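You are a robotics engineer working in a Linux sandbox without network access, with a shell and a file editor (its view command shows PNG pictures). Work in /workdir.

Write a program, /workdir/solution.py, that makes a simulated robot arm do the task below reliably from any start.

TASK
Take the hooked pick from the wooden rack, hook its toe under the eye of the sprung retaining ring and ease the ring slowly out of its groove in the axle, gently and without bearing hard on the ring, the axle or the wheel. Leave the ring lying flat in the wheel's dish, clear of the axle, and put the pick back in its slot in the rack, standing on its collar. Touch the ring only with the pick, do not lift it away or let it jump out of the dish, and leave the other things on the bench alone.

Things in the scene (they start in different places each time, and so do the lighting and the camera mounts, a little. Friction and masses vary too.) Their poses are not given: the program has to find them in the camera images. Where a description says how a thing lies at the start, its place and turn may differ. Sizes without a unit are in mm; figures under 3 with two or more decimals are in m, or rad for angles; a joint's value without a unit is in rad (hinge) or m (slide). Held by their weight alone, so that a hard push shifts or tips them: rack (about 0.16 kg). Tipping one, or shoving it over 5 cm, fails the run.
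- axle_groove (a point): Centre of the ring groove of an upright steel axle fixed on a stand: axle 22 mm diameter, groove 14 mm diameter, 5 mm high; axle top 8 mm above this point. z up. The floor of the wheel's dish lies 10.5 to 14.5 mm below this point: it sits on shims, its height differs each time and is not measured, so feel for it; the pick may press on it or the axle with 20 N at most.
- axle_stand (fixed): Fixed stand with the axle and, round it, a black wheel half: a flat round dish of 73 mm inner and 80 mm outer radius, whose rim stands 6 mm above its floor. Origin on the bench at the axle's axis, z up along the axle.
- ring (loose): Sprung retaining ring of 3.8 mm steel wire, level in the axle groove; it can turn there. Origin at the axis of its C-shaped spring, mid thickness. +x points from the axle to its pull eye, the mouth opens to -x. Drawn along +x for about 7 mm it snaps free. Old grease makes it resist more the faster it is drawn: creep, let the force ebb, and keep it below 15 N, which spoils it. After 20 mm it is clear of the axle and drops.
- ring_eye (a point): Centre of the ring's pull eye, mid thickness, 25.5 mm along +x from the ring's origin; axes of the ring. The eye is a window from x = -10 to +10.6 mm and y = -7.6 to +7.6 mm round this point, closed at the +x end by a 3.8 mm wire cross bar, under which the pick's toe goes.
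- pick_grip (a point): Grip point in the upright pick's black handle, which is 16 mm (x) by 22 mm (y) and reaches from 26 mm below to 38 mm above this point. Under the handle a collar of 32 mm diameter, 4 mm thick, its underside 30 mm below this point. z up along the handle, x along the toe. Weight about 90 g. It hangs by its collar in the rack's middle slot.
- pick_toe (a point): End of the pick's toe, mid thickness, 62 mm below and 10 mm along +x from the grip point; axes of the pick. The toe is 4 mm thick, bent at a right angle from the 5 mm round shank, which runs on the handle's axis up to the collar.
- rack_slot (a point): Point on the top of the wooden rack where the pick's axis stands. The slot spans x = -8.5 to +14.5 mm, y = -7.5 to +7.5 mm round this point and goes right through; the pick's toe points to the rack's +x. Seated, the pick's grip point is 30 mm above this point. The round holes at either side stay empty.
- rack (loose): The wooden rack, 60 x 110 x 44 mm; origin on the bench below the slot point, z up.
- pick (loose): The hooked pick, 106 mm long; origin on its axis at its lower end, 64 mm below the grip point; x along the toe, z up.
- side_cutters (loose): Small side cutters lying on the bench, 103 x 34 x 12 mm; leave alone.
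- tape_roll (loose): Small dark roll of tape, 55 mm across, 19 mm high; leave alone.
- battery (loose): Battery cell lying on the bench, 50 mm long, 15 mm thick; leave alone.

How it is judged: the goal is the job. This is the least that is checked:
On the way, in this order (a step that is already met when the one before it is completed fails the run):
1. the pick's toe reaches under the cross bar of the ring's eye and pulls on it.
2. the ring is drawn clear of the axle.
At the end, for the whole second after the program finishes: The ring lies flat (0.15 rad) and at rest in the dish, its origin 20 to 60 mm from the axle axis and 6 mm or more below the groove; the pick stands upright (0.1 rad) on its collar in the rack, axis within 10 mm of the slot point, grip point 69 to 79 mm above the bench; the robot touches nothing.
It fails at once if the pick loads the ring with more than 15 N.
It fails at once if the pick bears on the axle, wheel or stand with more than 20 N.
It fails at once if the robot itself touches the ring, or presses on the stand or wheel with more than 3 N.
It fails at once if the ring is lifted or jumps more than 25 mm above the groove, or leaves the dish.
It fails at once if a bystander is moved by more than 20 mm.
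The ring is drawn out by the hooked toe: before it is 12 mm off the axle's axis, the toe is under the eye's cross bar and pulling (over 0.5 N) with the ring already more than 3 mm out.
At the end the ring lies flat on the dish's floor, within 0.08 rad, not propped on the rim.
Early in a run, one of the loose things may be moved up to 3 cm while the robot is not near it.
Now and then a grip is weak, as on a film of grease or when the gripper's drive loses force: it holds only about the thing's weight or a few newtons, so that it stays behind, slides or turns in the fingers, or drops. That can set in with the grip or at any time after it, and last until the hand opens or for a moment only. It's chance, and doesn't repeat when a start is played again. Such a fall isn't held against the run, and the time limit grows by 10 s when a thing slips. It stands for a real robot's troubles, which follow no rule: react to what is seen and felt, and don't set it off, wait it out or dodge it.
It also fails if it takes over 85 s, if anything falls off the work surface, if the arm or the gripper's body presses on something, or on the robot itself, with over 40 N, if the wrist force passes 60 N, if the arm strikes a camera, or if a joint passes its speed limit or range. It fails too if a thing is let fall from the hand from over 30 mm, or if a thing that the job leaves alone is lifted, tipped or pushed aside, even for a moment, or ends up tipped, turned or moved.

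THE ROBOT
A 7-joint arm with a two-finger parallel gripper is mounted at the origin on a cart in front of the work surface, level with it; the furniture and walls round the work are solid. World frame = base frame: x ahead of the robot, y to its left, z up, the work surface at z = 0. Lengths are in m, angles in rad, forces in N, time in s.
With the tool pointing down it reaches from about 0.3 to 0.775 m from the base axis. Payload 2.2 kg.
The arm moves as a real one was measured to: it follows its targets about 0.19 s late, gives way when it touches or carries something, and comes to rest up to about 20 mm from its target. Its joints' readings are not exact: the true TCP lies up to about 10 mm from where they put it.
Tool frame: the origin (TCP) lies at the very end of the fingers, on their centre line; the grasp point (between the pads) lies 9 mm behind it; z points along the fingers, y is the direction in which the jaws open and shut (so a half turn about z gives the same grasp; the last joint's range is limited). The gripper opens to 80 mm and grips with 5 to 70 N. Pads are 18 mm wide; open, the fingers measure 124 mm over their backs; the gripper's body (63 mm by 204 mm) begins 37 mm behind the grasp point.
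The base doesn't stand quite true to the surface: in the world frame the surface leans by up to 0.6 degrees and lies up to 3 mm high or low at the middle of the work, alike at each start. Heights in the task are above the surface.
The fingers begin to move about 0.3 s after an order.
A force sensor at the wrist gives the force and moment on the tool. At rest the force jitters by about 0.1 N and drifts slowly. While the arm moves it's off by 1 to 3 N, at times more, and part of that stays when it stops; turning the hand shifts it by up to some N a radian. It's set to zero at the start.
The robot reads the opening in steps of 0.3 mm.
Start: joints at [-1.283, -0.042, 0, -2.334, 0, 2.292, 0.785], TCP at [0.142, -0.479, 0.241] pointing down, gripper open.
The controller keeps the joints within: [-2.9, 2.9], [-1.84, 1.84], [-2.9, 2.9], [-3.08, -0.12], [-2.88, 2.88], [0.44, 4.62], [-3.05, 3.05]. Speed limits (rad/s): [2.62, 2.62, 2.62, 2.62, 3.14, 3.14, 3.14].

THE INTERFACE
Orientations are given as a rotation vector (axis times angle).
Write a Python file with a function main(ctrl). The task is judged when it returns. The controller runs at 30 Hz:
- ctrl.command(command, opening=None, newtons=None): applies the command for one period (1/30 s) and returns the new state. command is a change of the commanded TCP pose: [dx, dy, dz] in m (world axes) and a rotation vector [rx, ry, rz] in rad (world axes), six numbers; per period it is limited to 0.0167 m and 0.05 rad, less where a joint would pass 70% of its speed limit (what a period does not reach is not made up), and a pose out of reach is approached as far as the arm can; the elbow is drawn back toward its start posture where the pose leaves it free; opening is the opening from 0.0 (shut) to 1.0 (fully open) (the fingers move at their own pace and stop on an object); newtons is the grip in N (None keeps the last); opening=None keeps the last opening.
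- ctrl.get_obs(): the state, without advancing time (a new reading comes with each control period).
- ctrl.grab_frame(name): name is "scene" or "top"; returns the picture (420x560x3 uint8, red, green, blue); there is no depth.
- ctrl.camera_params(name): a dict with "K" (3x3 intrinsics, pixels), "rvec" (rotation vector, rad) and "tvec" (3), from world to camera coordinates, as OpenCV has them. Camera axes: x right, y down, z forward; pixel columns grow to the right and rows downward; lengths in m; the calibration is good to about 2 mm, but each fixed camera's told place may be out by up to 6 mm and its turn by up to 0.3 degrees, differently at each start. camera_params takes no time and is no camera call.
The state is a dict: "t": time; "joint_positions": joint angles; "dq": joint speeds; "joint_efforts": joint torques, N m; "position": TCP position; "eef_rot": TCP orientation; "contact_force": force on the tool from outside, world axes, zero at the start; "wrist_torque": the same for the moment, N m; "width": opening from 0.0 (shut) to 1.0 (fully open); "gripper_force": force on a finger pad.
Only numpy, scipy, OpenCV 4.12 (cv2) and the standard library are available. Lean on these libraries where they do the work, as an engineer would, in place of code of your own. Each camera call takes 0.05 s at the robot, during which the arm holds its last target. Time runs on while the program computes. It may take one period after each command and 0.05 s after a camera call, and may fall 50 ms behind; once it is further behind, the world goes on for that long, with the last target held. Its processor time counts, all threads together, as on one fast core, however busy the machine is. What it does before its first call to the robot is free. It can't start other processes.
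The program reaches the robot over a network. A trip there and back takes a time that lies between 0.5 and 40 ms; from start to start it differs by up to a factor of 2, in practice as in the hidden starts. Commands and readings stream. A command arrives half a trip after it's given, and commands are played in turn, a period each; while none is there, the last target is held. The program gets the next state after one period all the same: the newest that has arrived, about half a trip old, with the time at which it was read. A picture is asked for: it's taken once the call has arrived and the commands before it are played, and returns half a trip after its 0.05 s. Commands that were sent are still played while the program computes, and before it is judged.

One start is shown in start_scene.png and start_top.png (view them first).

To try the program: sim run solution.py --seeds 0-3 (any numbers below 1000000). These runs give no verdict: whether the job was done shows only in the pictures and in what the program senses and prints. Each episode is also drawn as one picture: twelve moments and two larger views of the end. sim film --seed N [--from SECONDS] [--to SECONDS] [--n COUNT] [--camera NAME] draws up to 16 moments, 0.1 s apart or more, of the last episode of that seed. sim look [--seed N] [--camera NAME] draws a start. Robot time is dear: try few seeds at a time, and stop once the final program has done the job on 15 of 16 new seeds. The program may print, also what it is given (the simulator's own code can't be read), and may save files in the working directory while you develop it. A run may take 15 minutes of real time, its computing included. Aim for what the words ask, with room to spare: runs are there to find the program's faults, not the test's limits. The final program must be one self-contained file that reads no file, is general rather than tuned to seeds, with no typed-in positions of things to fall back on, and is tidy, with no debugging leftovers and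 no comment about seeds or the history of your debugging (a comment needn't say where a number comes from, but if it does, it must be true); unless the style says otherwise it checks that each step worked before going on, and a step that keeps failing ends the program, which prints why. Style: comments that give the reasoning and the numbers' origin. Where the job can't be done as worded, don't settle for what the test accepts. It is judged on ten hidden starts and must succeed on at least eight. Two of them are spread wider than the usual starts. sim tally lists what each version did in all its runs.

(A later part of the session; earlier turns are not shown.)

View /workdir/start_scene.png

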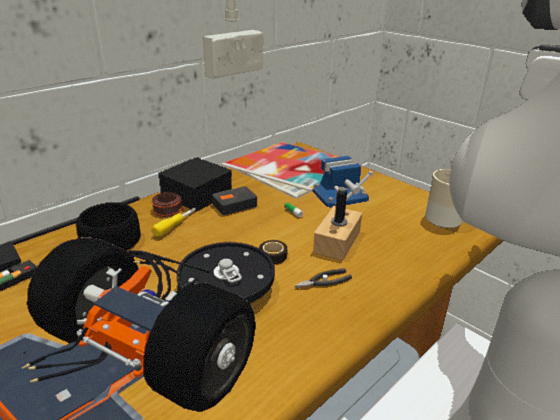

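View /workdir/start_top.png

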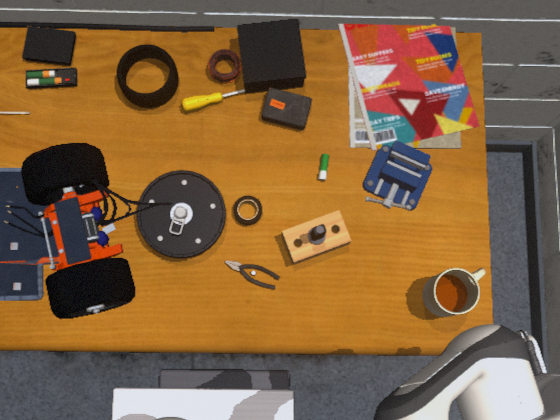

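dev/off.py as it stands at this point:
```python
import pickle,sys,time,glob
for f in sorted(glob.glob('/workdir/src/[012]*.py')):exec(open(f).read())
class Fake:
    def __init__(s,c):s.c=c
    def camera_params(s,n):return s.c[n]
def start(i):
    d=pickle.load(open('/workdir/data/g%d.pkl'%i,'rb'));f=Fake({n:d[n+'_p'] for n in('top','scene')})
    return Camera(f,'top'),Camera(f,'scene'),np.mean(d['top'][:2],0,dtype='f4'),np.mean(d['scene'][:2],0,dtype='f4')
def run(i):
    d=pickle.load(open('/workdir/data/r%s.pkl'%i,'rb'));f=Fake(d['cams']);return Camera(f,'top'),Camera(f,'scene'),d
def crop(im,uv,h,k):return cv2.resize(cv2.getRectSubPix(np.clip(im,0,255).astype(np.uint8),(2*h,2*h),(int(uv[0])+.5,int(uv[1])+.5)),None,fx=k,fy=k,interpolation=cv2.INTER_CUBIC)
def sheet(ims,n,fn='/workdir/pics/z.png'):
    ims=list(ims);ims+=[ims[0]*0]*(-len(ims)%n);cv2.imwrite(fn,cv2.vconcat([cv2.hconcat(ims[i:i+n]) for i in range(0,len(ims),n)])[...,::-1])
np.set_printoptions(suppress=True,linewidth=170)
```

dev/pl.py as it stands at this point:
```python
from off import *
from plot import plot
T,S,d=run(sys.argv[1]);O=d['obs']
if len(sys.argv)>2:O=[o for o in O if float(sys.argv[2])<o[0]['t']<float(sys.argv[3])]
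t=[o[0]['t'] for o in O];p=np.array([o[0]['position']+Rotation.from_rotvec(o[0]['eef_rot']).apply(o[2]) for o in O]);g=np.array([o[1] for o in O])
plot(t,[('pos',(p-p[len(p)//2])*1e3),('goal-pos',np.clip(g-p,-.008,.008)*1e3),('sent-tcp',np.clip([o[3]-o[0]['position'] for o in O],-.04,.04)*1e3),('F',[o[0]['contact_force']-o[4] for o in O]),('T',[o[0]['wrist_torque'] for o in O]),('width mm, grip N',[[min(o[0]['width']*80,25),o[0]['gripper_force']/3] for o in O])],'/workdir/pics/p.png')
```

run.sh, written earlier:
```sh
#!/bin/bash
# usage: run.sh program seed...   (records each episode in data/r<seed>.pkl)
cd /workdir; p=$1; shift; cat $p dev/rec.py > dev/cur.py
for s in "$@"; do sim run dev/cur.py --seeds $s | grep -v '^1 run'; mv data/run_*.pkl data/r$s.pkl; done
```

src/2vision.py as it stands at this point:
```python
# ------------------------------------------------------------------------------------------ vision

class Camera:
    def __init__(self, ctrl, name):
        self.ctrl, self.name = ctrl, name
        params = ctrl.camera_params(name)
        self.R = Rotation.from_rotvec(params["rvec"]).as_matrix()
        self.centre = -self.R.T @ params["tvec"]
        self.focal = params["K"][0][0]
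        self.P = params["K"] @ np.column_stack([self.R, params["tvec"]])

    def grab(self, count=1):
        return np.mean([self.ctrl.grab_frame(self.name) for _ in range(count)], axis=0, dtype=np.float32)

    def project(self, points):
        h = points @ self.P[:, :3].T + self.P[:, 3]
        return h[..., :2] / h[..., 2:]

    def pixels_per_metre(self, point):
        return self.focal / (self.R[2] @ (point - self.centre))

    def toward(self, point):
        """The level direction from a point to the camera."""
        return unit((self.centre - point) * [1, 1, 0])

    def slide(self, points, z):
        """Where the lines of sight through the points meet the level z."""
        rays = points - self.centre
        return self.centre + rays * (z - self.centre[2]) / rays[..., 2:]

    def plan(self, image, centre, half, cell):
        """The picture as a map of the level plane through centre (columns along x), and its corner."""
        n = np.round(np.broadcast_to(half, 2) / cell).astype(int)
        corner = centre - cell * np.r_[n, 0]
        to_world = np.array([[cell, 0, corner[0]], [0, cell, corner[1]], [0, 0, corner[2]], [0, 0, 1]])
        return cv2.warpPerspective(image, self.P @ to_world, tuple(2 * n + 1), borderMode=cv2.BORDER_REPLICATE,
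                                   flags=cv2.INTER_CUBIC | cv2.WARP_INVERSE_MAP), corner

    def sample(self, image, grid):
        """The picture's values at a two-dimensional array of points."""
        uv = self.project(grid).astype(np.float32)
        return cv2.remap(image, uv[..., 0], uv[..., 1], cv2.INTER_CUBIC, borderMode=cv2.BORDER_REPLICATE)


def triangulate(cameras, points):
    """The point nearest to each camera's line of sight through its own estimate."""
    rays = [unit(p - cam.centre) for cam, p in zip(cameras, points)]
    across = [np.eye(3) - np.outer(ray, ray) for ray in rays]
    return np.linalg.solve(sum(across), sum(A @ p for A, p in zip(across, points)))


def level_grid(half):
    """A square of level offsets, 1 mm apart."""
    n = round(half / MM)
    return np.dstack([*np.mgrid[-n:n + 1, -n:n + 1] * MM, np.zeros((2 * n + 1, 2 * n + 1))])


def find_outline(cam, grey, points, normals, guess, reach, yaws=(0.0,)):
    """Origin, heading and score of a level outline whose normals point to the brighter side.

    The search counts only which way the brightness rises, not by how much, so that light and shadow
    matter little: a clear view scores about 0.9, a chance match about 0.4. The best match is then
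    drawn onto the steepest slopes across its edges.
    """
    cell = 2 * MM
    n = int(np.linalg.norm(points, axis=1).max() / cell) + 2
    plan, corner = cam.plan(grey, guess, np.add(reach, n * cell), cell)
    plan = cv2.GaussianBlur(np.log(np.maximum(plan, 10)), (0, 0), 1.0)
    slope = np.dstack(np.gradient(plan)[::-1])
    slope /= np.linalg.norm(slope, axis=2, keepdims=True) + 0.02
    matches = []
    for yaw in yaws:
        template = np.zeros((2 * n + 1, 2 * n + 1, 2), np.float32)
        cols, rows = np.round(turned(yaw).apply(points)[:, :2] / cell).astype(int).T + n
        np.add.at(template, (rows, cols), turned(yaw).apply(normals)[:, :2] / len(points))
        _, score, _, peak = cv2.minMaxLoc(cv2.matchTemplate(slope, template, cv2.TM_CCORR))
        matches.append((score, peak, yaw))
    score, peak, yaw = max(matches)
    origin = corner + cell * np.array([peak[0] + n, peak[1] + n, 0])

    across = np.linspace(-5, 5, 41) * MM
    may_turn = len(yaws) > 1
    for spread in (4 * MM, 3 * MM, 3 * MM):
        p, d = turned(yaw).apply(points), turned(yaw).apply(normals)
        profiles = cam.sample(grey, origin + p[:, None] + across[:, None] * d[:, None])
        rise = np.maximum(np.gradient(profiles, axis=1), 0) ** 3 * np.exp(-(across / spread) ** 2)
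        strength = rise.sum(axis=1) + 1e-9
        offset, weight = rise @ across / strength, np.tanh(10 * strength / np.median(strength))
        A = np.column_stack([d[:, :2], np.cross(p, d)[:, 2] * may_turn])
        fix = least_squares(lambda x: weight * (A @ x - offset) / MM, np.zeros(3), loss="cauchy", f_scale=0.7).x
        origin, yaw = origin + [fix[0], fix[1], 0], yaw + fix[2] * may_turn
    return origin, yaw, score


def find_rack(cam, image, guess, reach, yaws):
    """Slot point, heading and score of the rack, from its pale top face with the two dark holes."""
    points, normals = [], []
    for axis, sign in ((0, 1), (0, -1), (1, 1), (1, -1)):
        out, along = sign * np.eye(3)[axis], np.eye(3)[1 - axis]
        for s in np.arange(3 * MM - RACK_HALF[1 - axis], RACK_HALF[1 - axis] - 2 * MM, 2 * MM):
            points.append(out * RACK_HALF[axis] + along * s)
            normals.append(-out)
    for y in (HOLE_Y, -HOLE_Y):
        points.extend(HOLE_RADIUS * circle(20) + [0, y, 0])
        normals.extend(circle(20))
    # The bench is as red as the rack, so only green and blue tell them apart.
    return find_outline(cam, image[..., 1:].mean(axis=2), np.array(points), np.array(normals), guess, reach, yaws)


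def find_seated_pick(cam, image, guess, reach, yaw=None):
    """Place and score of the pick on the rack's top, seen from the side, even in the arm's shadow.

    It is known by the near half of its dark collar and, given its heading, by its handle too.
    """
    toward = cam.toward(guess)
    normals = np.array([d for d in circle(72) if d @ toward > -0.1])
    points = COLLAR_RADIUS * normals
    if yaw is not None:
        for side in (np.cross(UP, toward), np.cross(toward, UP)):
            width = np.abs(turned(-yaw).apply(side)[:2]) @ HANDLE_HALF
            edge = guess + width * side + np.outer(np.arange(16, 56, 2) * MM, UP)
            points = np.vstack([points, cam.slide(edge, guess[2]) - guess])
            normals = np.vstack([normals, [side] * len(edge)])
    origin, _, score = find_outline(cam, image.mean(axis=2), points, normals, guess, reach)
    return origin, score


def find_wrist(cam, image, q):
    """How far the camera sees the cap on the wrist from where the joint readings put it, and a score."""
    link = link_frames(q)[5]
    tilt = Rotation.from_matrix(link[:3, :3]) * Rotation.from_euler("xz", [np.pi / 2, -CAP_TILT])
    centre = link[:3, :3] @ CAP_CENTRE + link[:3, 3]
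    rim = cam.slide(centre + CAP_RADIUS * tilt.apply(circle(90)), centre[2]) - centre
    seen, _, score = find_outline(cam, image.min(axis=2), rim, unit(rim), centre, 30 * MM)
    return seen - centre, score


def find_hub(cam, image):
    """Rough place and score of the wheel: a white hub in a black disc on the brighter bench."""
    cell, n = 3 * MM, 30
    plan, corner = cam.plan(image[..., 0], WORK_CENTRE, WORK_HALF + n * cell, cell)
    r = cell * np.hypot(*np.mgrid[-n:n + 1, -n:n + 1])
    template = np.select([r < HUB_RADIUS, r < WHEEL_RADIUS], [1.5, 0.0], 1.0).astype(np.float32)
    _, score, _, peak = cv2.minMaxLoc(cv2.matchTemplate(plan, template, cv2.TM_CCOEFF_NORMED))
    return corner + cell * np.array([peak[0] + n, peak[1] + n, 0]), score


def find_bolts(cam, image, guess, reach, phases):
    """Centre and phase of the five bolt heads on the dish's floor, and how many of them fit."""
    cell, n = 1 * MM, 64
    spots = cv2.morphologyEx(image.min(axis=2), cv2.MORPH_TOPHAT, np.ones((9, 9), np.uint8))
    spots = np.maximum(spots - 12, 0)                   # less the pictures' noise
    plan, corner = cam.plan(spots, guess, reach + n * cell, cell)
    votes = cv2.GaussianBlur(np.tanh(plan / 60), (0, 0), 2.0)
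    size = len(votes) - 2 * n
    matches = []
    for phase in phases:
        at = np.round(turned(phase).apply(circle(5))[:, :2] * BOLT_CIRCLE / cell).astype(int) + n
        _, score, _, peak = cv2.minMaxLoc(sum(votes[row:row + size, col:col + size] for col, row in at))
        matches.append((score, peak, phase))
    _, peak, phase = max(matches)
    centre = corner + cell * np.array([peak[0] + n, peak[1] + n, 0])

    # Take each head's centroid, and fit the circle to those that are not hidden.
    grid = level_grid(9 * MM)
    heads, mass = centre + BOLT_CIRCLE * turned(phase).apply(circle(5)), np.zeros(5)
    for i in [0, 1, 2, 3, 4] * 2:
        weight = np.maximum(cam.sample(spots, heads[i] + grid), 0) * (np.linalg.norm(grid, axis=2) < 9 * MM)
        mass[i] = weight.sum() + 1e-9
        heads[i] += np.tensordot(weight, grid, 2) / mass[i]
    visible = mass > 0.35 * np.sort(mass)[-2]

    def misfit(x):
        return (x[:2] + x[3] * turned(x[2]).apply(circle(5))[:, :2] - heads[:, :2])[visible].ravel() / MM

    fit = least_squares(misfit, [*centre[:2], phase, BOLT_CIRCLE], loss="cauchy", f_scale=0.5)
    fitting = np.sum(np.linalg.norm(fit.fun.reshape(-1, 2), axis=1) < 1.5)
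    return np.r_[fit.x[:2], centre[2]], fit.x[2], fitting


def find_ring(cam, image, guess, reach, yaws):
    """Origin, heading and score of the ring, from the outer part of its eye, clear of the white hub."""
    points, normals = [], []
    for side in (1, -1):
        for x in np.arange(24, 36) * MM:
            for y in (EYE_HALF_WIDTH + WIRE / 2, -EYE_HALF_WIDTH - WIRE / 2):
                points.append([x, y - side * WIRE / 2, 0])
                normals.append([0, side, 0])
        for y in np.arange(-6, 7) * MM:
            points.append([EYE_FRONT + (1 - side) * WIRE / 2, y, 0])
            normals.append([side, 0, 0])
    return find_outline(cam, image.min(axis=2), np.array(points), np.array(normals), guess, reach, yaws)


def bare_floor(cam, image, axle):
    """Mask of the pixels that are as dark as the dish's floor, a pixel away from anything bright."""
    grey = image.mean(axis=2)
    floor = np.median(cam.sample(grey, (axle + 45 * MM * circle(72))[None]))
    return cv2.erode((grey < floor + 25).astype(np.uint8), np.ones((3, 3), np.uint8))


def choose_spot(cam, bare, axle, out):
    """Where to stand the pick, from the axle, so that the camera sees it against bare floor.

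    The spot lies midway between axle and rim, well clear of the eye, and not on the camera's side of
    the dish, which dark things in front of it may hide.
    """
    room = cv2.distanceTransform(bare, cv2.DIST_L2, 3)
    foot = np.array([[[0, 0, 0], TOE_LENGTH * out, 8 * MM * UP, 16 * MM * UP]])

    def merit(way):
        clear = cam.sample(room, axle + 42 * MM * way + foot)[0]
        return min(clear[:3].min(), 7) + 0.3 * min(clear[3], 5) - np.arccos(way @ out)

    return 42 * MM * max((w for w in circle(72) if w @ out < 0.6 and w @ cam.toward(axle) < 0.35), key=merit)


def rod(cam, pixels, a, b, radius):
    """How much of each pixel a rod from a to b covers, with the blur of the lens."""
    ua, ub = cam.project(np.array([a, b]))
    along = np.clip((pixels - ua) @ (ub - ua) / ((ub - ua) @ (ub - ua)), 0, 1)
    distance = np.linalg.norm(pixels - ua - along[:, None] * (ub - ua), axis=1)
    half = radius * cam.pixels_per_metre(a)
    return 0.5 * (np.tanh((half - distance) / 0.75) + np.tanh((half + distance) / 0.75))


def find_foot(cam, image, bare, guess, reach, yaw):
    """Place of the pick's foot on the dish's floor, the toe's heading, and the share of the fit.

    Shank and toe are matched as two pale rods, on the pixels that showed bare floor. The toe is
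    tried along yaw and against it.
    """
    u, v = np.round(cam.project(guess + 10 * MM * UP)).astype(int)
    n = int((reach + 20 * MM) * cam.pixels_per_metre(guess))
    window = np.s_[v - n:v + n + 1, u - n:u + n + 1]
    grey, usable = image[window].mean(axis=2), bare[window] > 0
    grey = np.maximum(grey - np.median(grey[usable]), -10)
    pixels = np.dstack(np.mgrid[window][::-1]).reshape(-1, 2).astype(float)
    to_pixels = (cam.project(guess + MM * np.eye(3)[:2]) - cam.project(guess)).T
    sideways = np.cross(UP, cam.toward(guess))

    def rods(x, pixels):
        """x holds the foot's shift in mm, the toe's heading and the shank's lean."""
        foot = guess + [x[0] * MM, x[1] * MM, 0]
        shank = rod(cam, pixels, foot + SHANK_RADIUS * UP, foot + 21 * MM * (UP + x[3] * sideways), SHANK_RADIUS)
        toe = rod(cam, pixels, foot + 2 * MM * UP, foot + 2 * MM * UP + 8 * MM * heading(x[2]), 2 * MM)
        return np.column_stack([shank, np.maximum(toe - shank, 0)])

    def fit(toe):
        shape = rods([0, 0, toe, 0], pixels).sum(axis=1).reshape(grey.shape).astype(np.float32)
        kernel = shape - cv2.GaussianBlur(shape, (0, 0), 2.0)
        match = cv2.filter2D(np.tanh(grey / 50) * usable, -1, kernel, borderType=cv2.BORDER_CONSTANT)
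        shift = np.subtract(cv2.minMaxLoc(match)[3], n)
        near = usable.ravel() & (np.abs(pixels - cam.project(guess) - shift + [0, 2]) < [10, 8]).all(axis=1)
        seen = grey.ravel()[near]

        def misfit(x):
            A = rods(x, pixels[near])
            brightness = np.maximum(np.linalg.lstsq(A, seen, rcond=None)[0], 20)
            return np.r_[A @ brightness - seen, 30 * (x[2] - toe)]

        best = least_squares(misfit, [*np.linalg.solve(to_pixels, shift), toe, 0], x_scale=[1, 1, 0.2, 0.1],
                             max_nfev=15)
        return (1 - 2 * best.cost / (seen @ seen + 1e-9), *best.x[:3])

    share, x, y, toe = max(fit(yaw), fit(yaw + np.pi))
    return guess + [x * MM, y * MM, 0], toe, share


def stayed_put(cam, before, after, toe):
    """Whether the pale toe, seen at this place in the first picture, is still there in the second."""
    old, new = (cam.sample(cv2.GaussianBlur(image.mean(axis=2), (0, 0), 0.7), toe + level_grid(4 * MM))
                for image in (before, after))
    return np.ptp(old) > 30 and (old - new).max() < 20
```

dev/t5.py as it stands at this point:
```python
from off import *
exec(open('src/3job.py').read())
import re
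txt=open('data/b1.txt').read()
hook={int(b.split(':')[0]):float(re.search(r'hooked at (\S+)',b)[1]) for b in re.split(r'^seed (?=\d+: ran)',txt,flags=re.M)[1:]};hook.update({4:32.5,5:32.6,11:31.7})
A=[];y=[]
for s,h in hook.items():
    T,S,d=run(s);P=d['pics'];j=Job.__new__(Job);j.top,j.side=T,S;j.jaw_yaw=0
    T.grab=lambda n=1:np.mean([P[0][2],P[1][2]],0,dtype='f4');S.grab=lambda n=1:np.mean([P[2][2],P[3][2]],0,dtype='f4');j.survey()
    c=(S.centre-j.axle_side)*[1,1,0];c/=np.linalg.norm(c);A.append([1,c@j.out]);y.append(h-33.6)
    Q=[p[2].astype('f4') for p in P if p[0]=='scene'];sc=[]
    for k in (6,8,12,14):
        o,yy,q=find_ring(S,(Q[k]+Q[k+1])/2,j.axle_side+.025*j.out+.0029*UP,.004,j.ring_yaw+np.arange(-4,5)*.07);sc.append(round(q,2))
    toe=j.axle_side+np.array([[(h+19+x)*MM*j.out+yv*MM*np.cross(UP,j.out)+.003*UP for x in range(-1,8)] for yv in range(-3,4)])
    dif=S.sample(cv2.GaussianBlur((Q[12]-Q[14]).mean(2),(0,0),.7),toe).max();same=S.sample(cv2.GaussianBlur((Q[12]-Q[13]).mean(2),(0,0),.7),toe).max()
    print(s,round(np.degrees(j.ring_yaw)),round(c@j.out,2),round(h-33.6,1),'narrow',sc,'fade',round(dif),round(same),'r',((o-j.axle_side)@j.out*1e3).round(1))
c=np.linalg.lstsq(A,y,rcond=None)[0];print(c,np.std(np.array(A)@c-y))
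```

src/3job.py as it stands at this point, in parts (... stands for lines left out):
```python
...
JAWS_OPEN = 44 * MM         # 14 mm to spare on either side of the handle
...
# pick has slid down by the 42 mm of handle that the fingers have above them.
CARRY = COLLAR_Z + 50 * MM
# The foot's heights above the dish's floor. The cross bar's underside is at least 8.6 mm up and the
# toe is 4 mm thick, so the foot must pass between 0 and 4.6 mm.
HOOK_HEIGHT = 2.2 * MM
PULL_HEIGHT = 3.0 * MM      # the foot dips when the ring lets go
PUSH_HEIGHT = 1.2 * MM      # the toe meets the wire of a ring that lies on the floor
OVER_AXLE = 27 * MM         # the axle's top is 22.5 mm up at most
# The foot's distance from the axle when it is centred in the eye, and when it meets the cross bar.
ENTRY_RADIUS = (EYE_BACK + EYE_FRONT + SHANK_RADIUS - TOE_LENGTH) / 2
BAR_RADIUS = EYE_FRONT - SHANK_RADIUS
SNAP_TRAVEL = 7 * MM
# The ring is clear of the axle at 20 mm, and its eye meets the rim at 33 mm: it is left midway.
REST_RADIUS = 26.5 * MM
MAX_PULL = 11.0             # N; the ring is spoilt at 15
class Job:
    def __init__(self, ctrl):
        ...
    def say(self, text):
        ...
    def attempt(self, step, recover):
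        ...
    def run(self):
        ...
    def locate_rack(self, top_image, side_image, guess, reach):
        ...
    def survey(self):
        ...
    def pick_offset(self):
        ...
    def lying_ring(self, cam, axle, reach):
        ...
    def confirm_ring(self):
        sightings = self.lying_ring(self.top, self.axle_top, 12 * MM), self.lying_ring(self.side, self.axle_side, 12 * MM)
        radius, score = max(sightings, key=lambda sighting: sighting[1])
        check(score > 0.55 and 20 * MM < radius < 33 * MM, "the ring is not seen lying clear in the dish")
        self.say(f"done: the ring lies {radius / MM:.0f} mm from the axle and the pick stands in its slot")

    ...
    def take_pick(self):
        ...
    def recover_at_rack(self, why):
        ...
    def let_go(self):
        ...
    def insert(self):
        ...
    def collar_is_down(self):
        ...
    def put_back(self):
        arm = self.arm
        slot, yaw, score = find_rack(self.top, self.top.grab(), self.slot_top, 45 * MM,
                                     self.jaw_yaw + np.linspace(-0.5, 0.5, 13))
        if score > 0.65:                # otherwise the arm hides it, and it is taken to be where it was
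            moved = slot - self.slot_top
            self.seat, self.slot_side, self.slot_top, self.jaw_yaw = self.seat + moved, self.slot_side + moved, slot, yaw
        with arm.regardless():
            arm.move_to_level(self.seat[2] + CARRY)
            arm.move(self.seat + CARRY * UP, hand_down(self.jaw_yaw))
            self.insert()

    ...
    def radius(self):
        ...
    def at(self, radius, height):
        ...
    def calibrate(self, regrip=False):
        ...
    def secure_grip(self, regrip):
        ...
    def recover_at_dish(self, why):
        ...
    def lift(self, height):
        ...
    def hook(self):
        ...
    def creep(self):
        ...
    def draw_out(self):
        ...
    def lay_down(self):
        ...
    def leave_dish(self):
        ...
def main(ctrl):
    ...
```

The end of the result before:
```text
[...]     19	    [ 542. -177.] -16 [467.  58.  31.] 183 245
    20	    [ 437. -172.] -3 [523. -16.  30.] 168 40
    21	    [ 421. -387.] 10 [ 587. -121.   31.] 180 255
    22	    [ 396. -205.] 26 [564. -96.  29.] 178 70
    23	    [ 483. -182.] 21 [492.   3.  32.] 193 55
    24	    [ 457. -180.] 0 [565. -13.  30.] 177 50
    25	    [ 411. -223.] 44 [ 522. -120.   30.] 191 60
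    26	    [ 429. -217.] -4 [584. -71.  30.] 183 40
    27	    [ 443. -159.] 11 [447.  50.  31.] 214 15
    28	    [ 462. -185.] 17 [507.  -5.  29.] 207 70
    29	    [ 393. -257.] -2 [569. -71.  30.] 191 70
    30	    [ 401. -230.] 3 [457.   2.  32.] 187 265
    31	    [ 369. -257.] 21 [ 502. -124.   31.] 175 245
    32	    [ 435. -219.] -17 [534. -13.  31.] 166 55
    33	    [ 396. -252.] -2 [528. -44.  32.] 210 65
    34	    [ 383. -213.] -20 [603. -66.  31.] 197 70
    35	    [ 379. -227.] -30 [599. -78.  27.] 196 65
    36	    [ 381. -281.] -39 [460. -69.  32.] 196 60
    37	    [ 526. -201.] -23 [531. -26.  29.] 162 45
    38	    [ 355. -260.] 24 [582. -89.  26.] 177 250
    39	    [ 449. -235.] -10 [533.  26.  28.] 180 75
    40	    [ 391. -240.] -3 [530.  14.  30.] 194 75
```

```bash
cd /workdir; python3 - <<'E'
s=open('src/2vision.py').read()
s=s.replace("min(clear[:3].min(), 7) + 0.3 * min(clear[3], 5) - np.arccos(way @ out)","min(clear[:3].min(), 5) + 0.2 * min(clear[3], 4) - 1.8 * np.arccos(way @ out)")
s=s.replace("""    the dish, which dark things in front of it may hide.
""","""    the dish, which dark things in front of it may hide. Up to 5 pixels of room round the foot count
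    for it, and distance from the eye against it, as the arm's error changes from place to place.
""")
open('src/2vision.py','w').write(s)
s=open('src/3job.py').read()
s=s.replace("""        sightings = self.lying_ring(self.top, self.axle_top, 12 * MM), self.lying_ring(self.side, self.axle_side, 12 * MM)
""","""        sightings = (self.lying_ring(self.top, self.axle_top, 12 * MM),
                     self.lying_ring(self.side, self.axle_side, 12 * MM))
""").replace("""            self.seat, self.slot_side, self.slot_top, self.jaw_yaw = self.seat + moved, self.slot_side + moved, slot, yaw
""","""            self.seat, self.slot_side = self.seat + moved, self.slot_side + moved
            self.slot_top, self.jaw_yaw = slot, yaw
""").replace("OVER_AXLE = 27 * MM ","OVER_AXLE = 28 * MM ")
open('src/3job.py','w').write(s)
E
cat > dev/t7.py <<'E'
from off import *
exec(open('src/3job.py').read())
ims=[]
for s in range(100,140):
    T,S,d=run(s);P=d['pics'];j=Job.__new__(Job);j.top,j.side=T,S;j.jaw_yaw=0
    T.grab=lambda n=1:np.mean([P[0][2],P[1][2]],0,dtype='f4');S.grab=lambda n=1:np.mean([P[2][2],P[3][2]],0,dtype='f4');j.survey()
    c=S.project(j.axle_side);z=crop(P[2][2],c,40,3);f=j.axle_side+j.spot
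    uv=((S.project(np.array([f+.022*UP,f,f+.01*j.out]))-c.astype(int)+39.5)*3).astype(np.int32);cv2.polylines(z,[uv],False,(255,0,0),3);ims.append(z)
sheet(ims,8)
E
python3 dev/t7.py
```

View /workdir/pics/z.png

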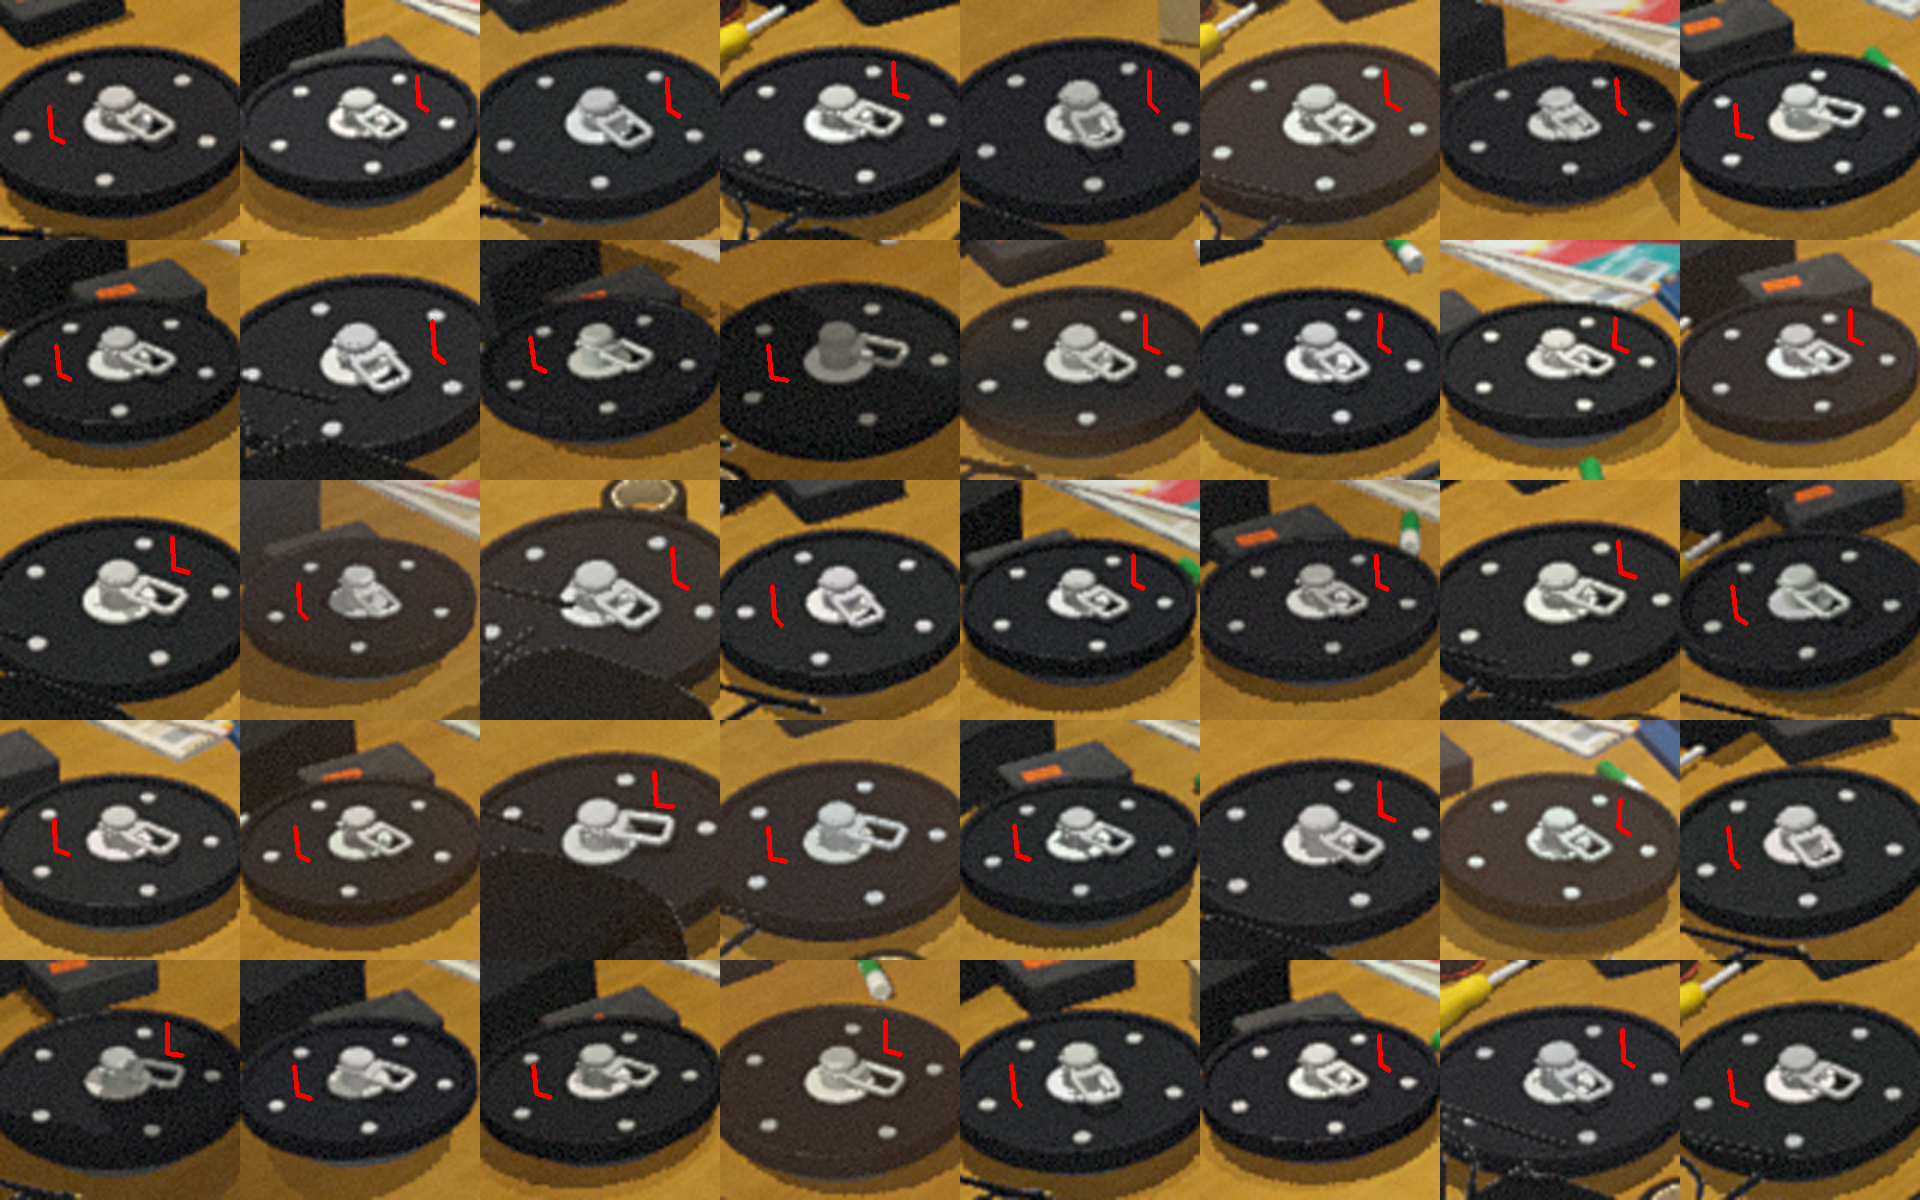

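```bash
cd /workdir; cat src/*.py > solution.py; cat > dev/inject.py <<'E'

# ---- fault injection (development only)
_weak={'at':None,'on':False}
def _hookin(name,fn,after=False):
    f=getattr(Job,name);st={'n':0}
    def g(self,*a,**k):
        st['n']+=1
        if st['n']==1 and not after:fn(self)
        r=f(self,*a,**k)
        if st['n']==1 and after:fn(self)
        return r
    setattr(Job,name,g)
def _weak_in(dt):
    def fn(j):_weak['at']=j.arm.time+dt
    return fn
class _Spoof:
    def __init__(s,c):s.c=c;s.t=0
    def __getattr__(s,n):return getattr(s.c,n)
    def command(s,c,opening,newtons):
        if _weak['at'] is not None and s.t>_weak['at']:_weak.update(at=None,on=True);print('   [inject weak at %.1f]'%s.t)
        if opening>0:_weak['on']=False
        o=s.c.command(c,opening,5. if _weak['on'] else newtons);s.t=o['t'];return o
_m0=main
def main(ctrl):_m0(_Spoof(ctrl))
def _stale(j):j.slot_top=j.slot_top+[.02,-.015,0];j.slot_side=j.slot_side+[.02,-.015,0]
def _miss(j):j.seat=j.seat+turned(j.jaw_yaw).apply([0,.008,0])
def _flip(j):j.jaw_yaw+=np.pi
_g=Arm.grip
def _lift_slip():
    n=[0]
    def g(s):
        _g(s);n[0]+=1
        if n[0]==1:_weak['at']=s.time+.8
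    Arm.grip=g
E
mk(){ cat solution.py dev/inject.py > dev/inj.py; echo "$1" >> dev/inj.py; }
mk "_lift_slip();_hookin('creep',_weak_in(2.))"; dev/run.sh dev/inj.py 111
mk "_hookin('survey',_stale,True);_hookin('calibrate',_weak_in(.8));_hookin('put_back',_miss)"; dev/run.sh dev/inj.py 126
mk "_hookin('survey',_flip,True);_hookin('lay_down',_weak_in(1.5))"; dev/run.sh dev/inj.py 120
```

```text
seed 111: ran (65.04 s, 0.45 s of it while the program computed)
  peaks (forces smoothed over 0.04 s; joint_speed as a share of its limit): {'wrist_N': 8.03, 'joint_speed': 0.27}
  printed:
      8.3 s  the grip has gone weak; recovering
       [inject weak at 9.1]
     18.0 s  pick taken
       [inject weak at 33.1]
     33.1 s  the grip has gone weak; recovering
     35.3 s  gripped afresh
     42.3 s  the ring let go; the pull was 6.9 N at most
     48.4 s  the ring lies on the floor
     63.4 s  done: the ring lies 26 mm from the axle and the pick stands in its slot
seed 111 drawn, picture: /workdir/pics/film_83_111.png
seed 126: ran (74.53 s, 0.8 s of it while the program computed)
  peaks (forces smoothed over 0.04 s; joint_speed as a share of its limit): {'wrist_N': 8.07, 'joint_speed': 0.4}
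  printed:
      4.8 s  the pick is not where it was; recovering
     16.8 s  pick taken
       [inject weak at 17.6]
     23.6 s  gripped afresh
     23.7 s  the toe points the other way; taking the pick again with the hand turned
     29.0 s  the foot landed beside the slot
     30.5 s  the foot landed beside the slot
     32.3 s  the foot landed beside the slot
     33.9 s  the foot landed beside the slot
     35.6 s  the foot landed beside the slot
     37.4 s  the foot landed beside the slot
     53.5 s  pick taken
     61.5 s  the toe points the other way; taking the pick again with the hand turned
     73.0 s  stopped: the way the toe points could not be made out
seed 126 drawn, picture: /workdir/pics/film_84_126.png
seed 120: ran (81.23 s, 0.47 s of it while the program computed)
  peaks (forces smoothed over 0.04 s; joint_speed as a share of its limit): {'wrist_N': 7.54, 'joint_speed': 0.39}
  printed:
      9.7 s  pick taken
     16.7 s  the toe points the other way; taking the pick again with the hand turned
     37.6 s  pick taken
     55.9 s  the ring let go; the pull was 6.2 N at most
       [inject weak at 59.1]
     59.2 s  the grip has gone weak; recovering
     61.1 s  gripped afresh
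     64.6 s  the ring lies on the floor
     79.6 s  done: the ring lies 28 mm from the axle and the pick stands in its slot
seed 120 drawn, picture: /workdir/pics/film_85_120.png
```

```bash
cd /workdir; cat > dev/t8.py <<'E'
from off import *
T,S,d=run(sys.argv[1]);P=[p for p in d['pics'] if p[0]=='scene'][2:];ims=[]
for n,o,im in P:
    z=crop(im,S.project(o['position']-.04*UP),30,5);cv2.putText(z,'%.1f'%o['t'],(5,20),0,.7,(255,255,0),2);ims.append(z)
sheet(ims,6)
E
python3 dev/t8.py 126; python3 dev/pl.py 126 16 42
```

View /workdir/pics/z.png

View /workdir/pics/p.png

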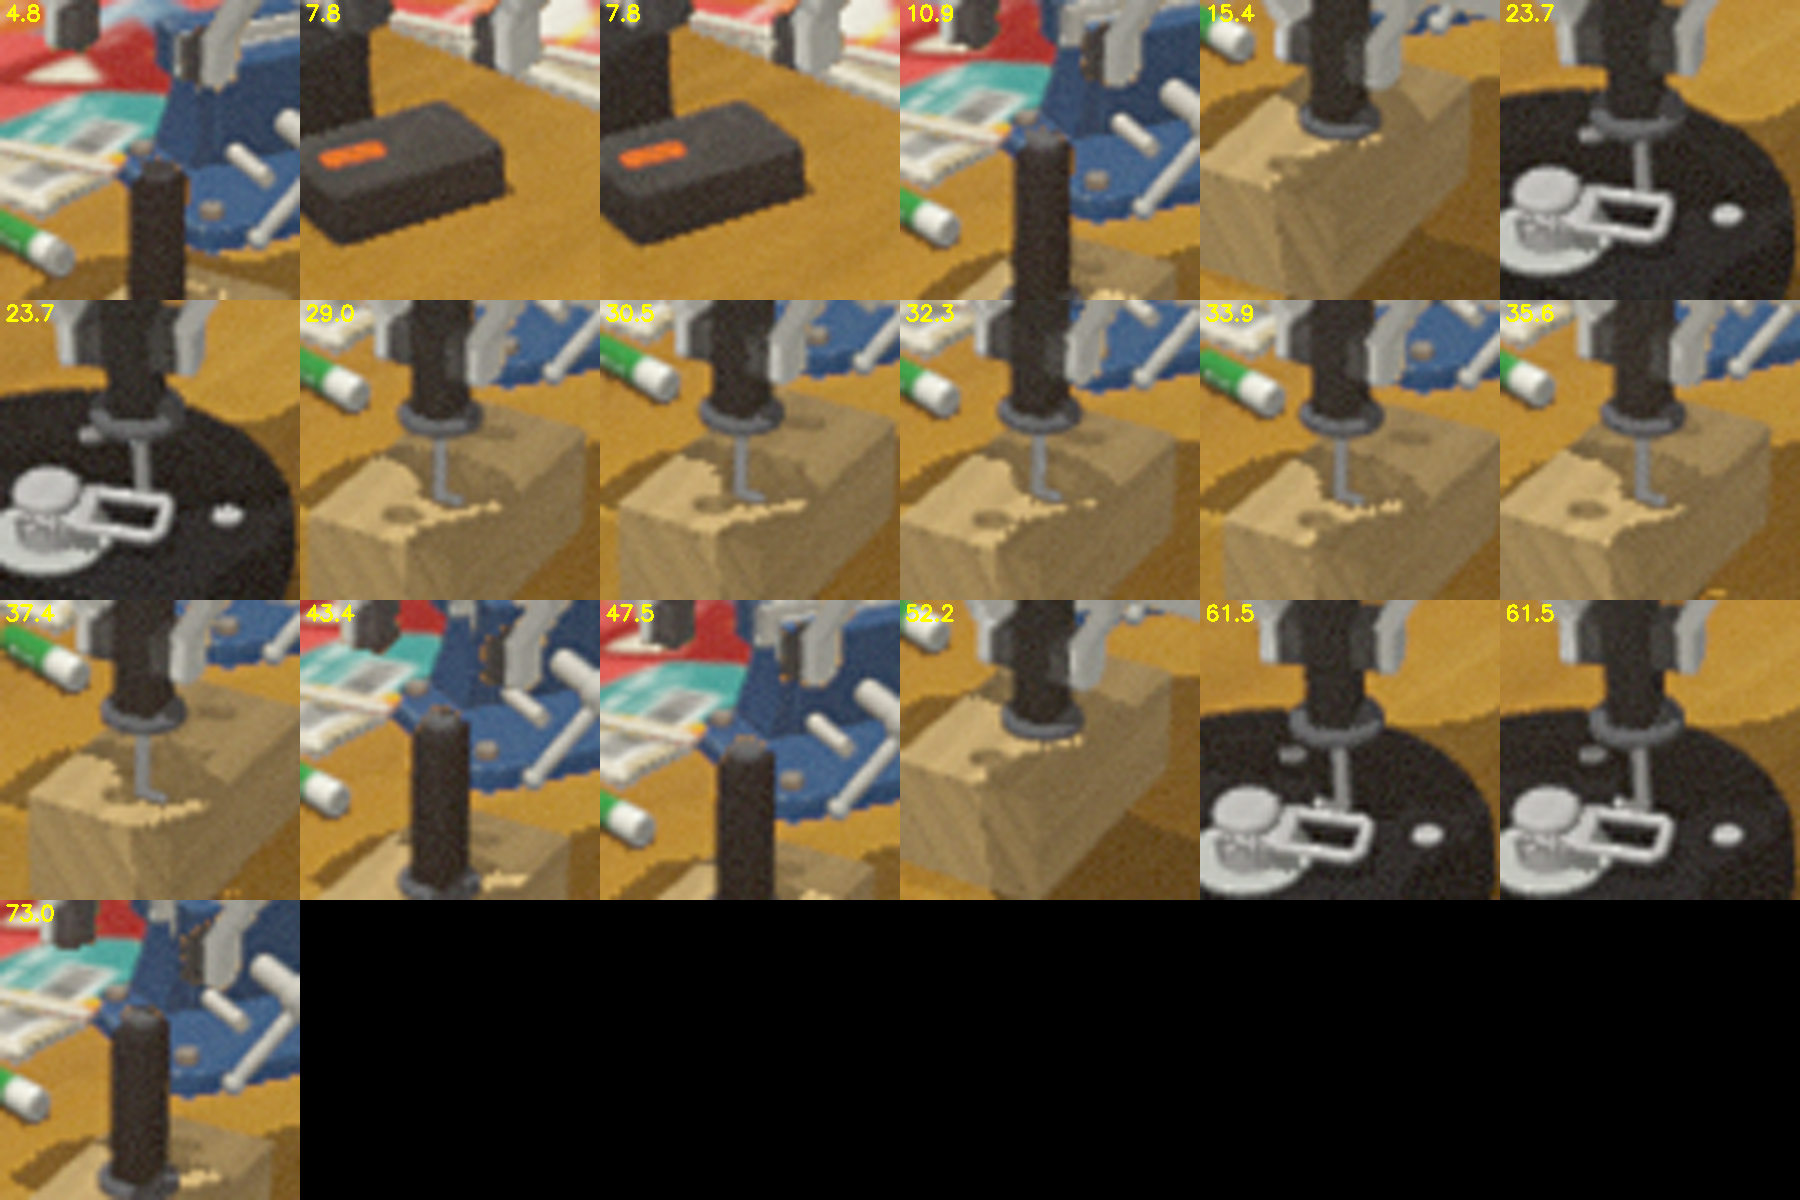

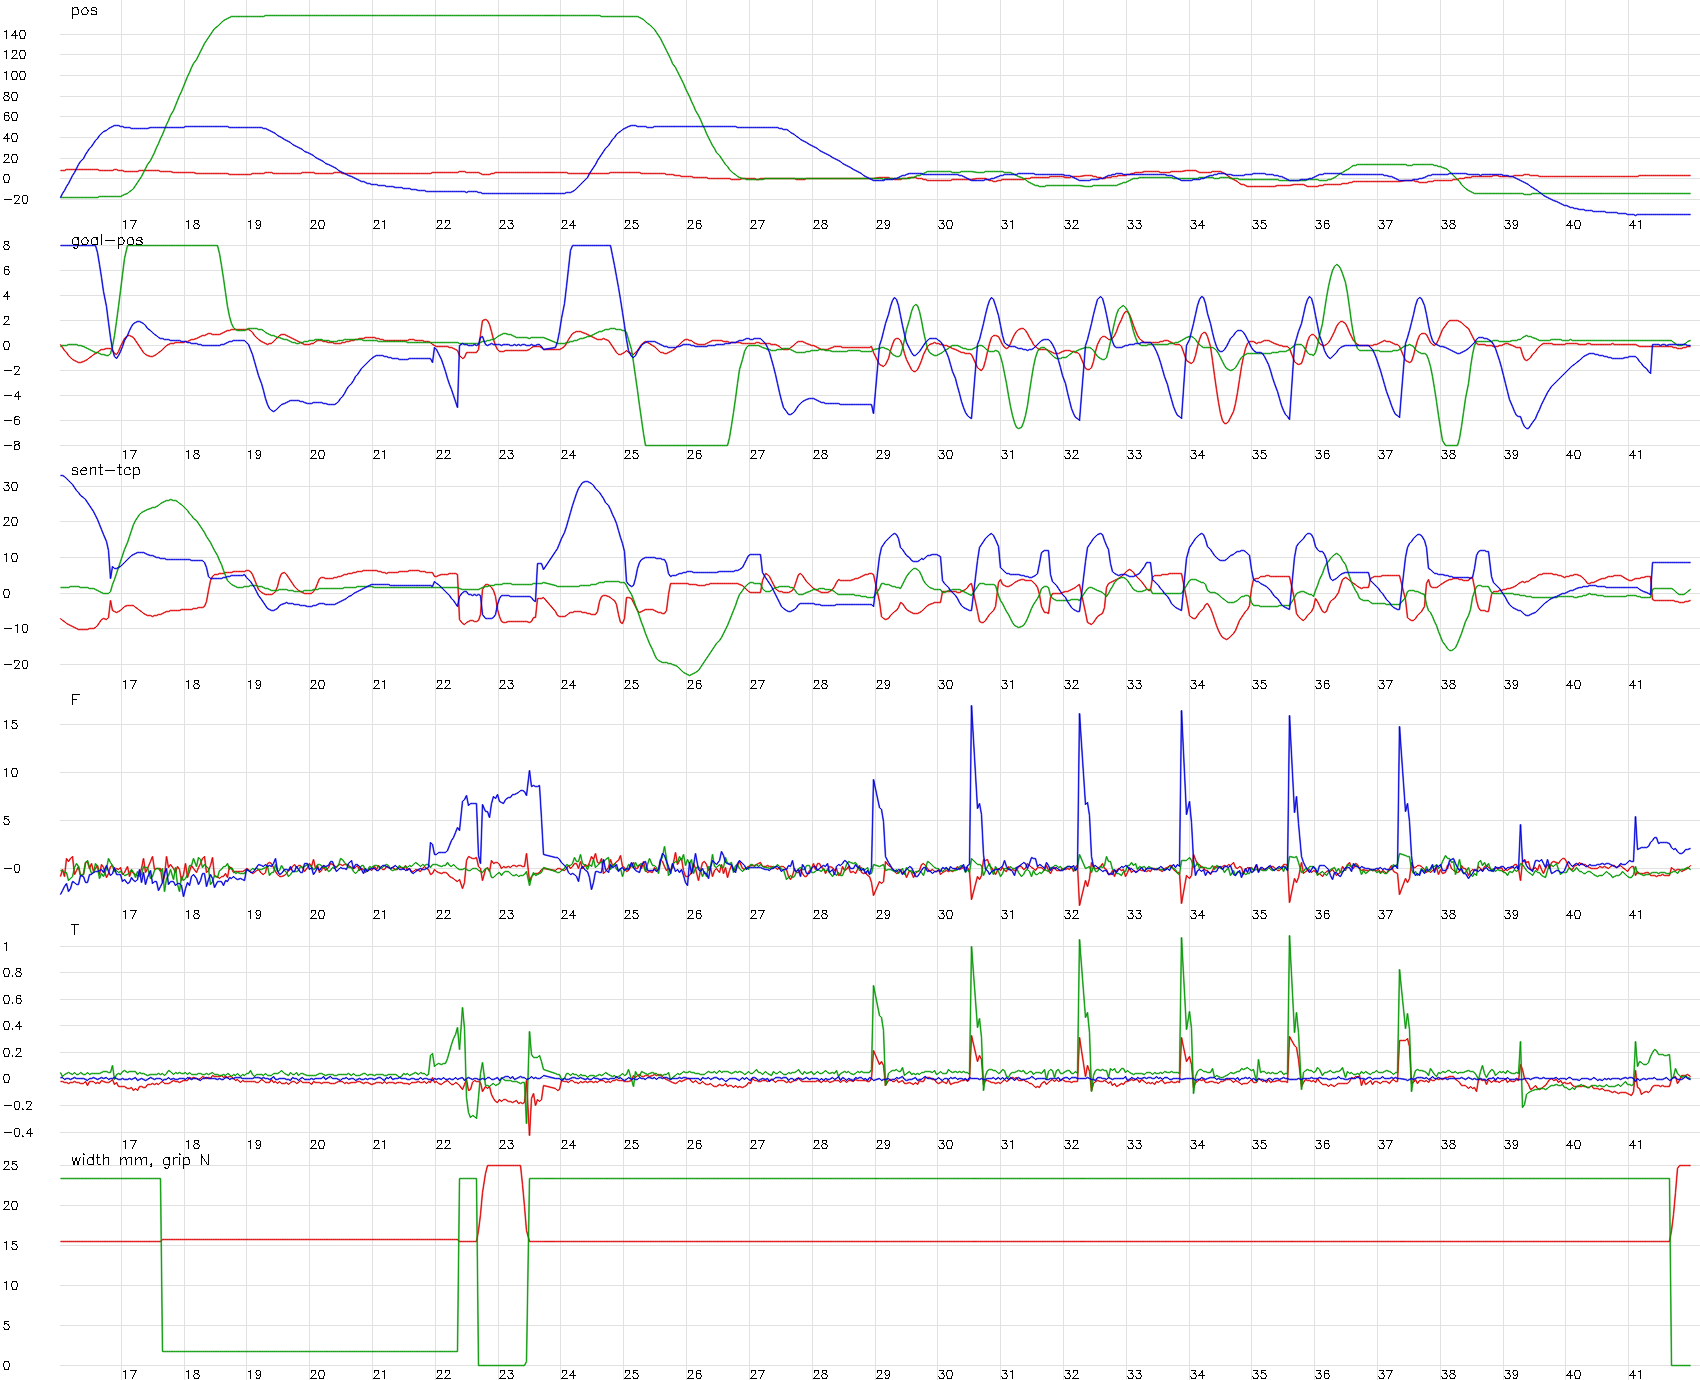

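```bash
cd /workdir; cat > dev/t9.py <<'E'
from off import *
T,S,d=run(126);P=d['pics']
a=P[0][2].astype('f4');b=P[2][2].astype('f4')
r=find_rack(T,a,WORK_CENTRE,WORK_HALF,np.arange(-12,12)*np.pi/24);p0,_=find_seated_pick(S,b,r[0],.045,r[1]);p0,_=find_seated_pick(S,b,p0,.006)
for n,o,im in P:
    im=im.astype('f4')
    if n=='top':x=find_rack(T,im,r[0],.045,r[1]+np.linspace(-.5,.5,13));print(round(o['t'],1),'top',((x[0]-r[0])*1e3).round(1),round(x[2],2))
    else:print(round(o['t'],1),[(((x[0]-p0)*1e3).round(1)[:2],round(x[1],2)) for x in(find_seated_pick(S,im,p0,.012),find_seated_pick(S,im,p0,.04,r[1]))])
E
python3 dev/t9.py
```

```text
0.0 top [-0.  0.  0.] 0.92
0.0 top [ 0. -0.  0.] 0.92
0.0 [(array([ 0., -0.]), 0.9), (array([-0.2, -0.1]), 0.89)]
0.0 [(array([0.1, 0.1]), 0.9), (array([-0.2, -0.1]), 0.89)]
4.8 top [-35.1  18.8   0. ] 0.33
4.8 [(array([ 0.1, -0.3]), 0.85), (array([ 0.1, -0.5]), 0.86)]
7.8 top [0. 0. 0.] 0.9
7.8 top [-0. -0.  0.] 0.9
7.8 [(array([-0.1, -0. ]), 0.88), (array([-0.3, -0.3]), 0.88)]
7.8 [(array([-0.1,  0.1]), 0.88), (array([-0.3, -0.2]), 0.88)]
10.9 top [ 43.1 -10.    0. ] 0.29
10.9 [(array([ 0.4, -0.2]), 0.85), (array([ 0.3, -0.2]), 0.87)]
15.4 [(array([  7.2, -10. ]), 0.83), (array([  6.7, -10.4]), 0.85)]
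23.7 [(array([ 0.4, -6. ]), 0.62), (array([-0.3, -6.3]), 0.33)]
23.7 [(array([ 0.3, -6.2]), 0.62), (array([-0.6, -6.5]), 0.31)]
23.7 top [ 0. -0.  0.] 0.9
29.0 [(array([-10.7,   8.5]), 0.63), (array([ 39.5, -39.6]), 0.87)]
30.5 [(array([-12. ,  14.1]), 0.41), (array([ 38.7, -32.6]), 0.86)]
32.3 [(array([-8.6,  1. ]), 0.56), (array([ 30.6, -35.1]), 0.84)]
33.9 [(array([-4.1,  8.7]), 0.64), (array([ 36.1, -26.5]), 0.85)]
35.6 [(array([ 9.6, -6.4]), 0.28), (array([ 21. , -28.8]), 0.84)]
37.4 [(array([-4.9, 14.8]), 0.37), (array([ 36.5, -24.5]), 0.86)]
43.4 [(array([-7.3,  4.1]), 0.84), (array([-7.5,  4.1]), 0.88)]
47.5 top [ 25.4 -10.    0. ] 0.29
47.5 [(array([-7. ,  4.1]), 0.84), (array([-7. ,  4.2]), 0.88)]
52.2 [(array([-8.4,  3.9]), 0.85), (array([-8.4,  3.9]), 0.86)]
61.5 [(array([-3.6, -6.2]), 0.69), (array([-2.7, -6.1]), 0.37)]
61.5 [(array([-4.1, -6.4]), 0.68), (array([-3.2, -6.4]), 0.36)]
61.5 top [-3.4  0.1  0. ] 0.9
73.0 [(array([-3.1, -0.4]), 0.83), (array([-3.1, -0.5]), 0.87)]
```

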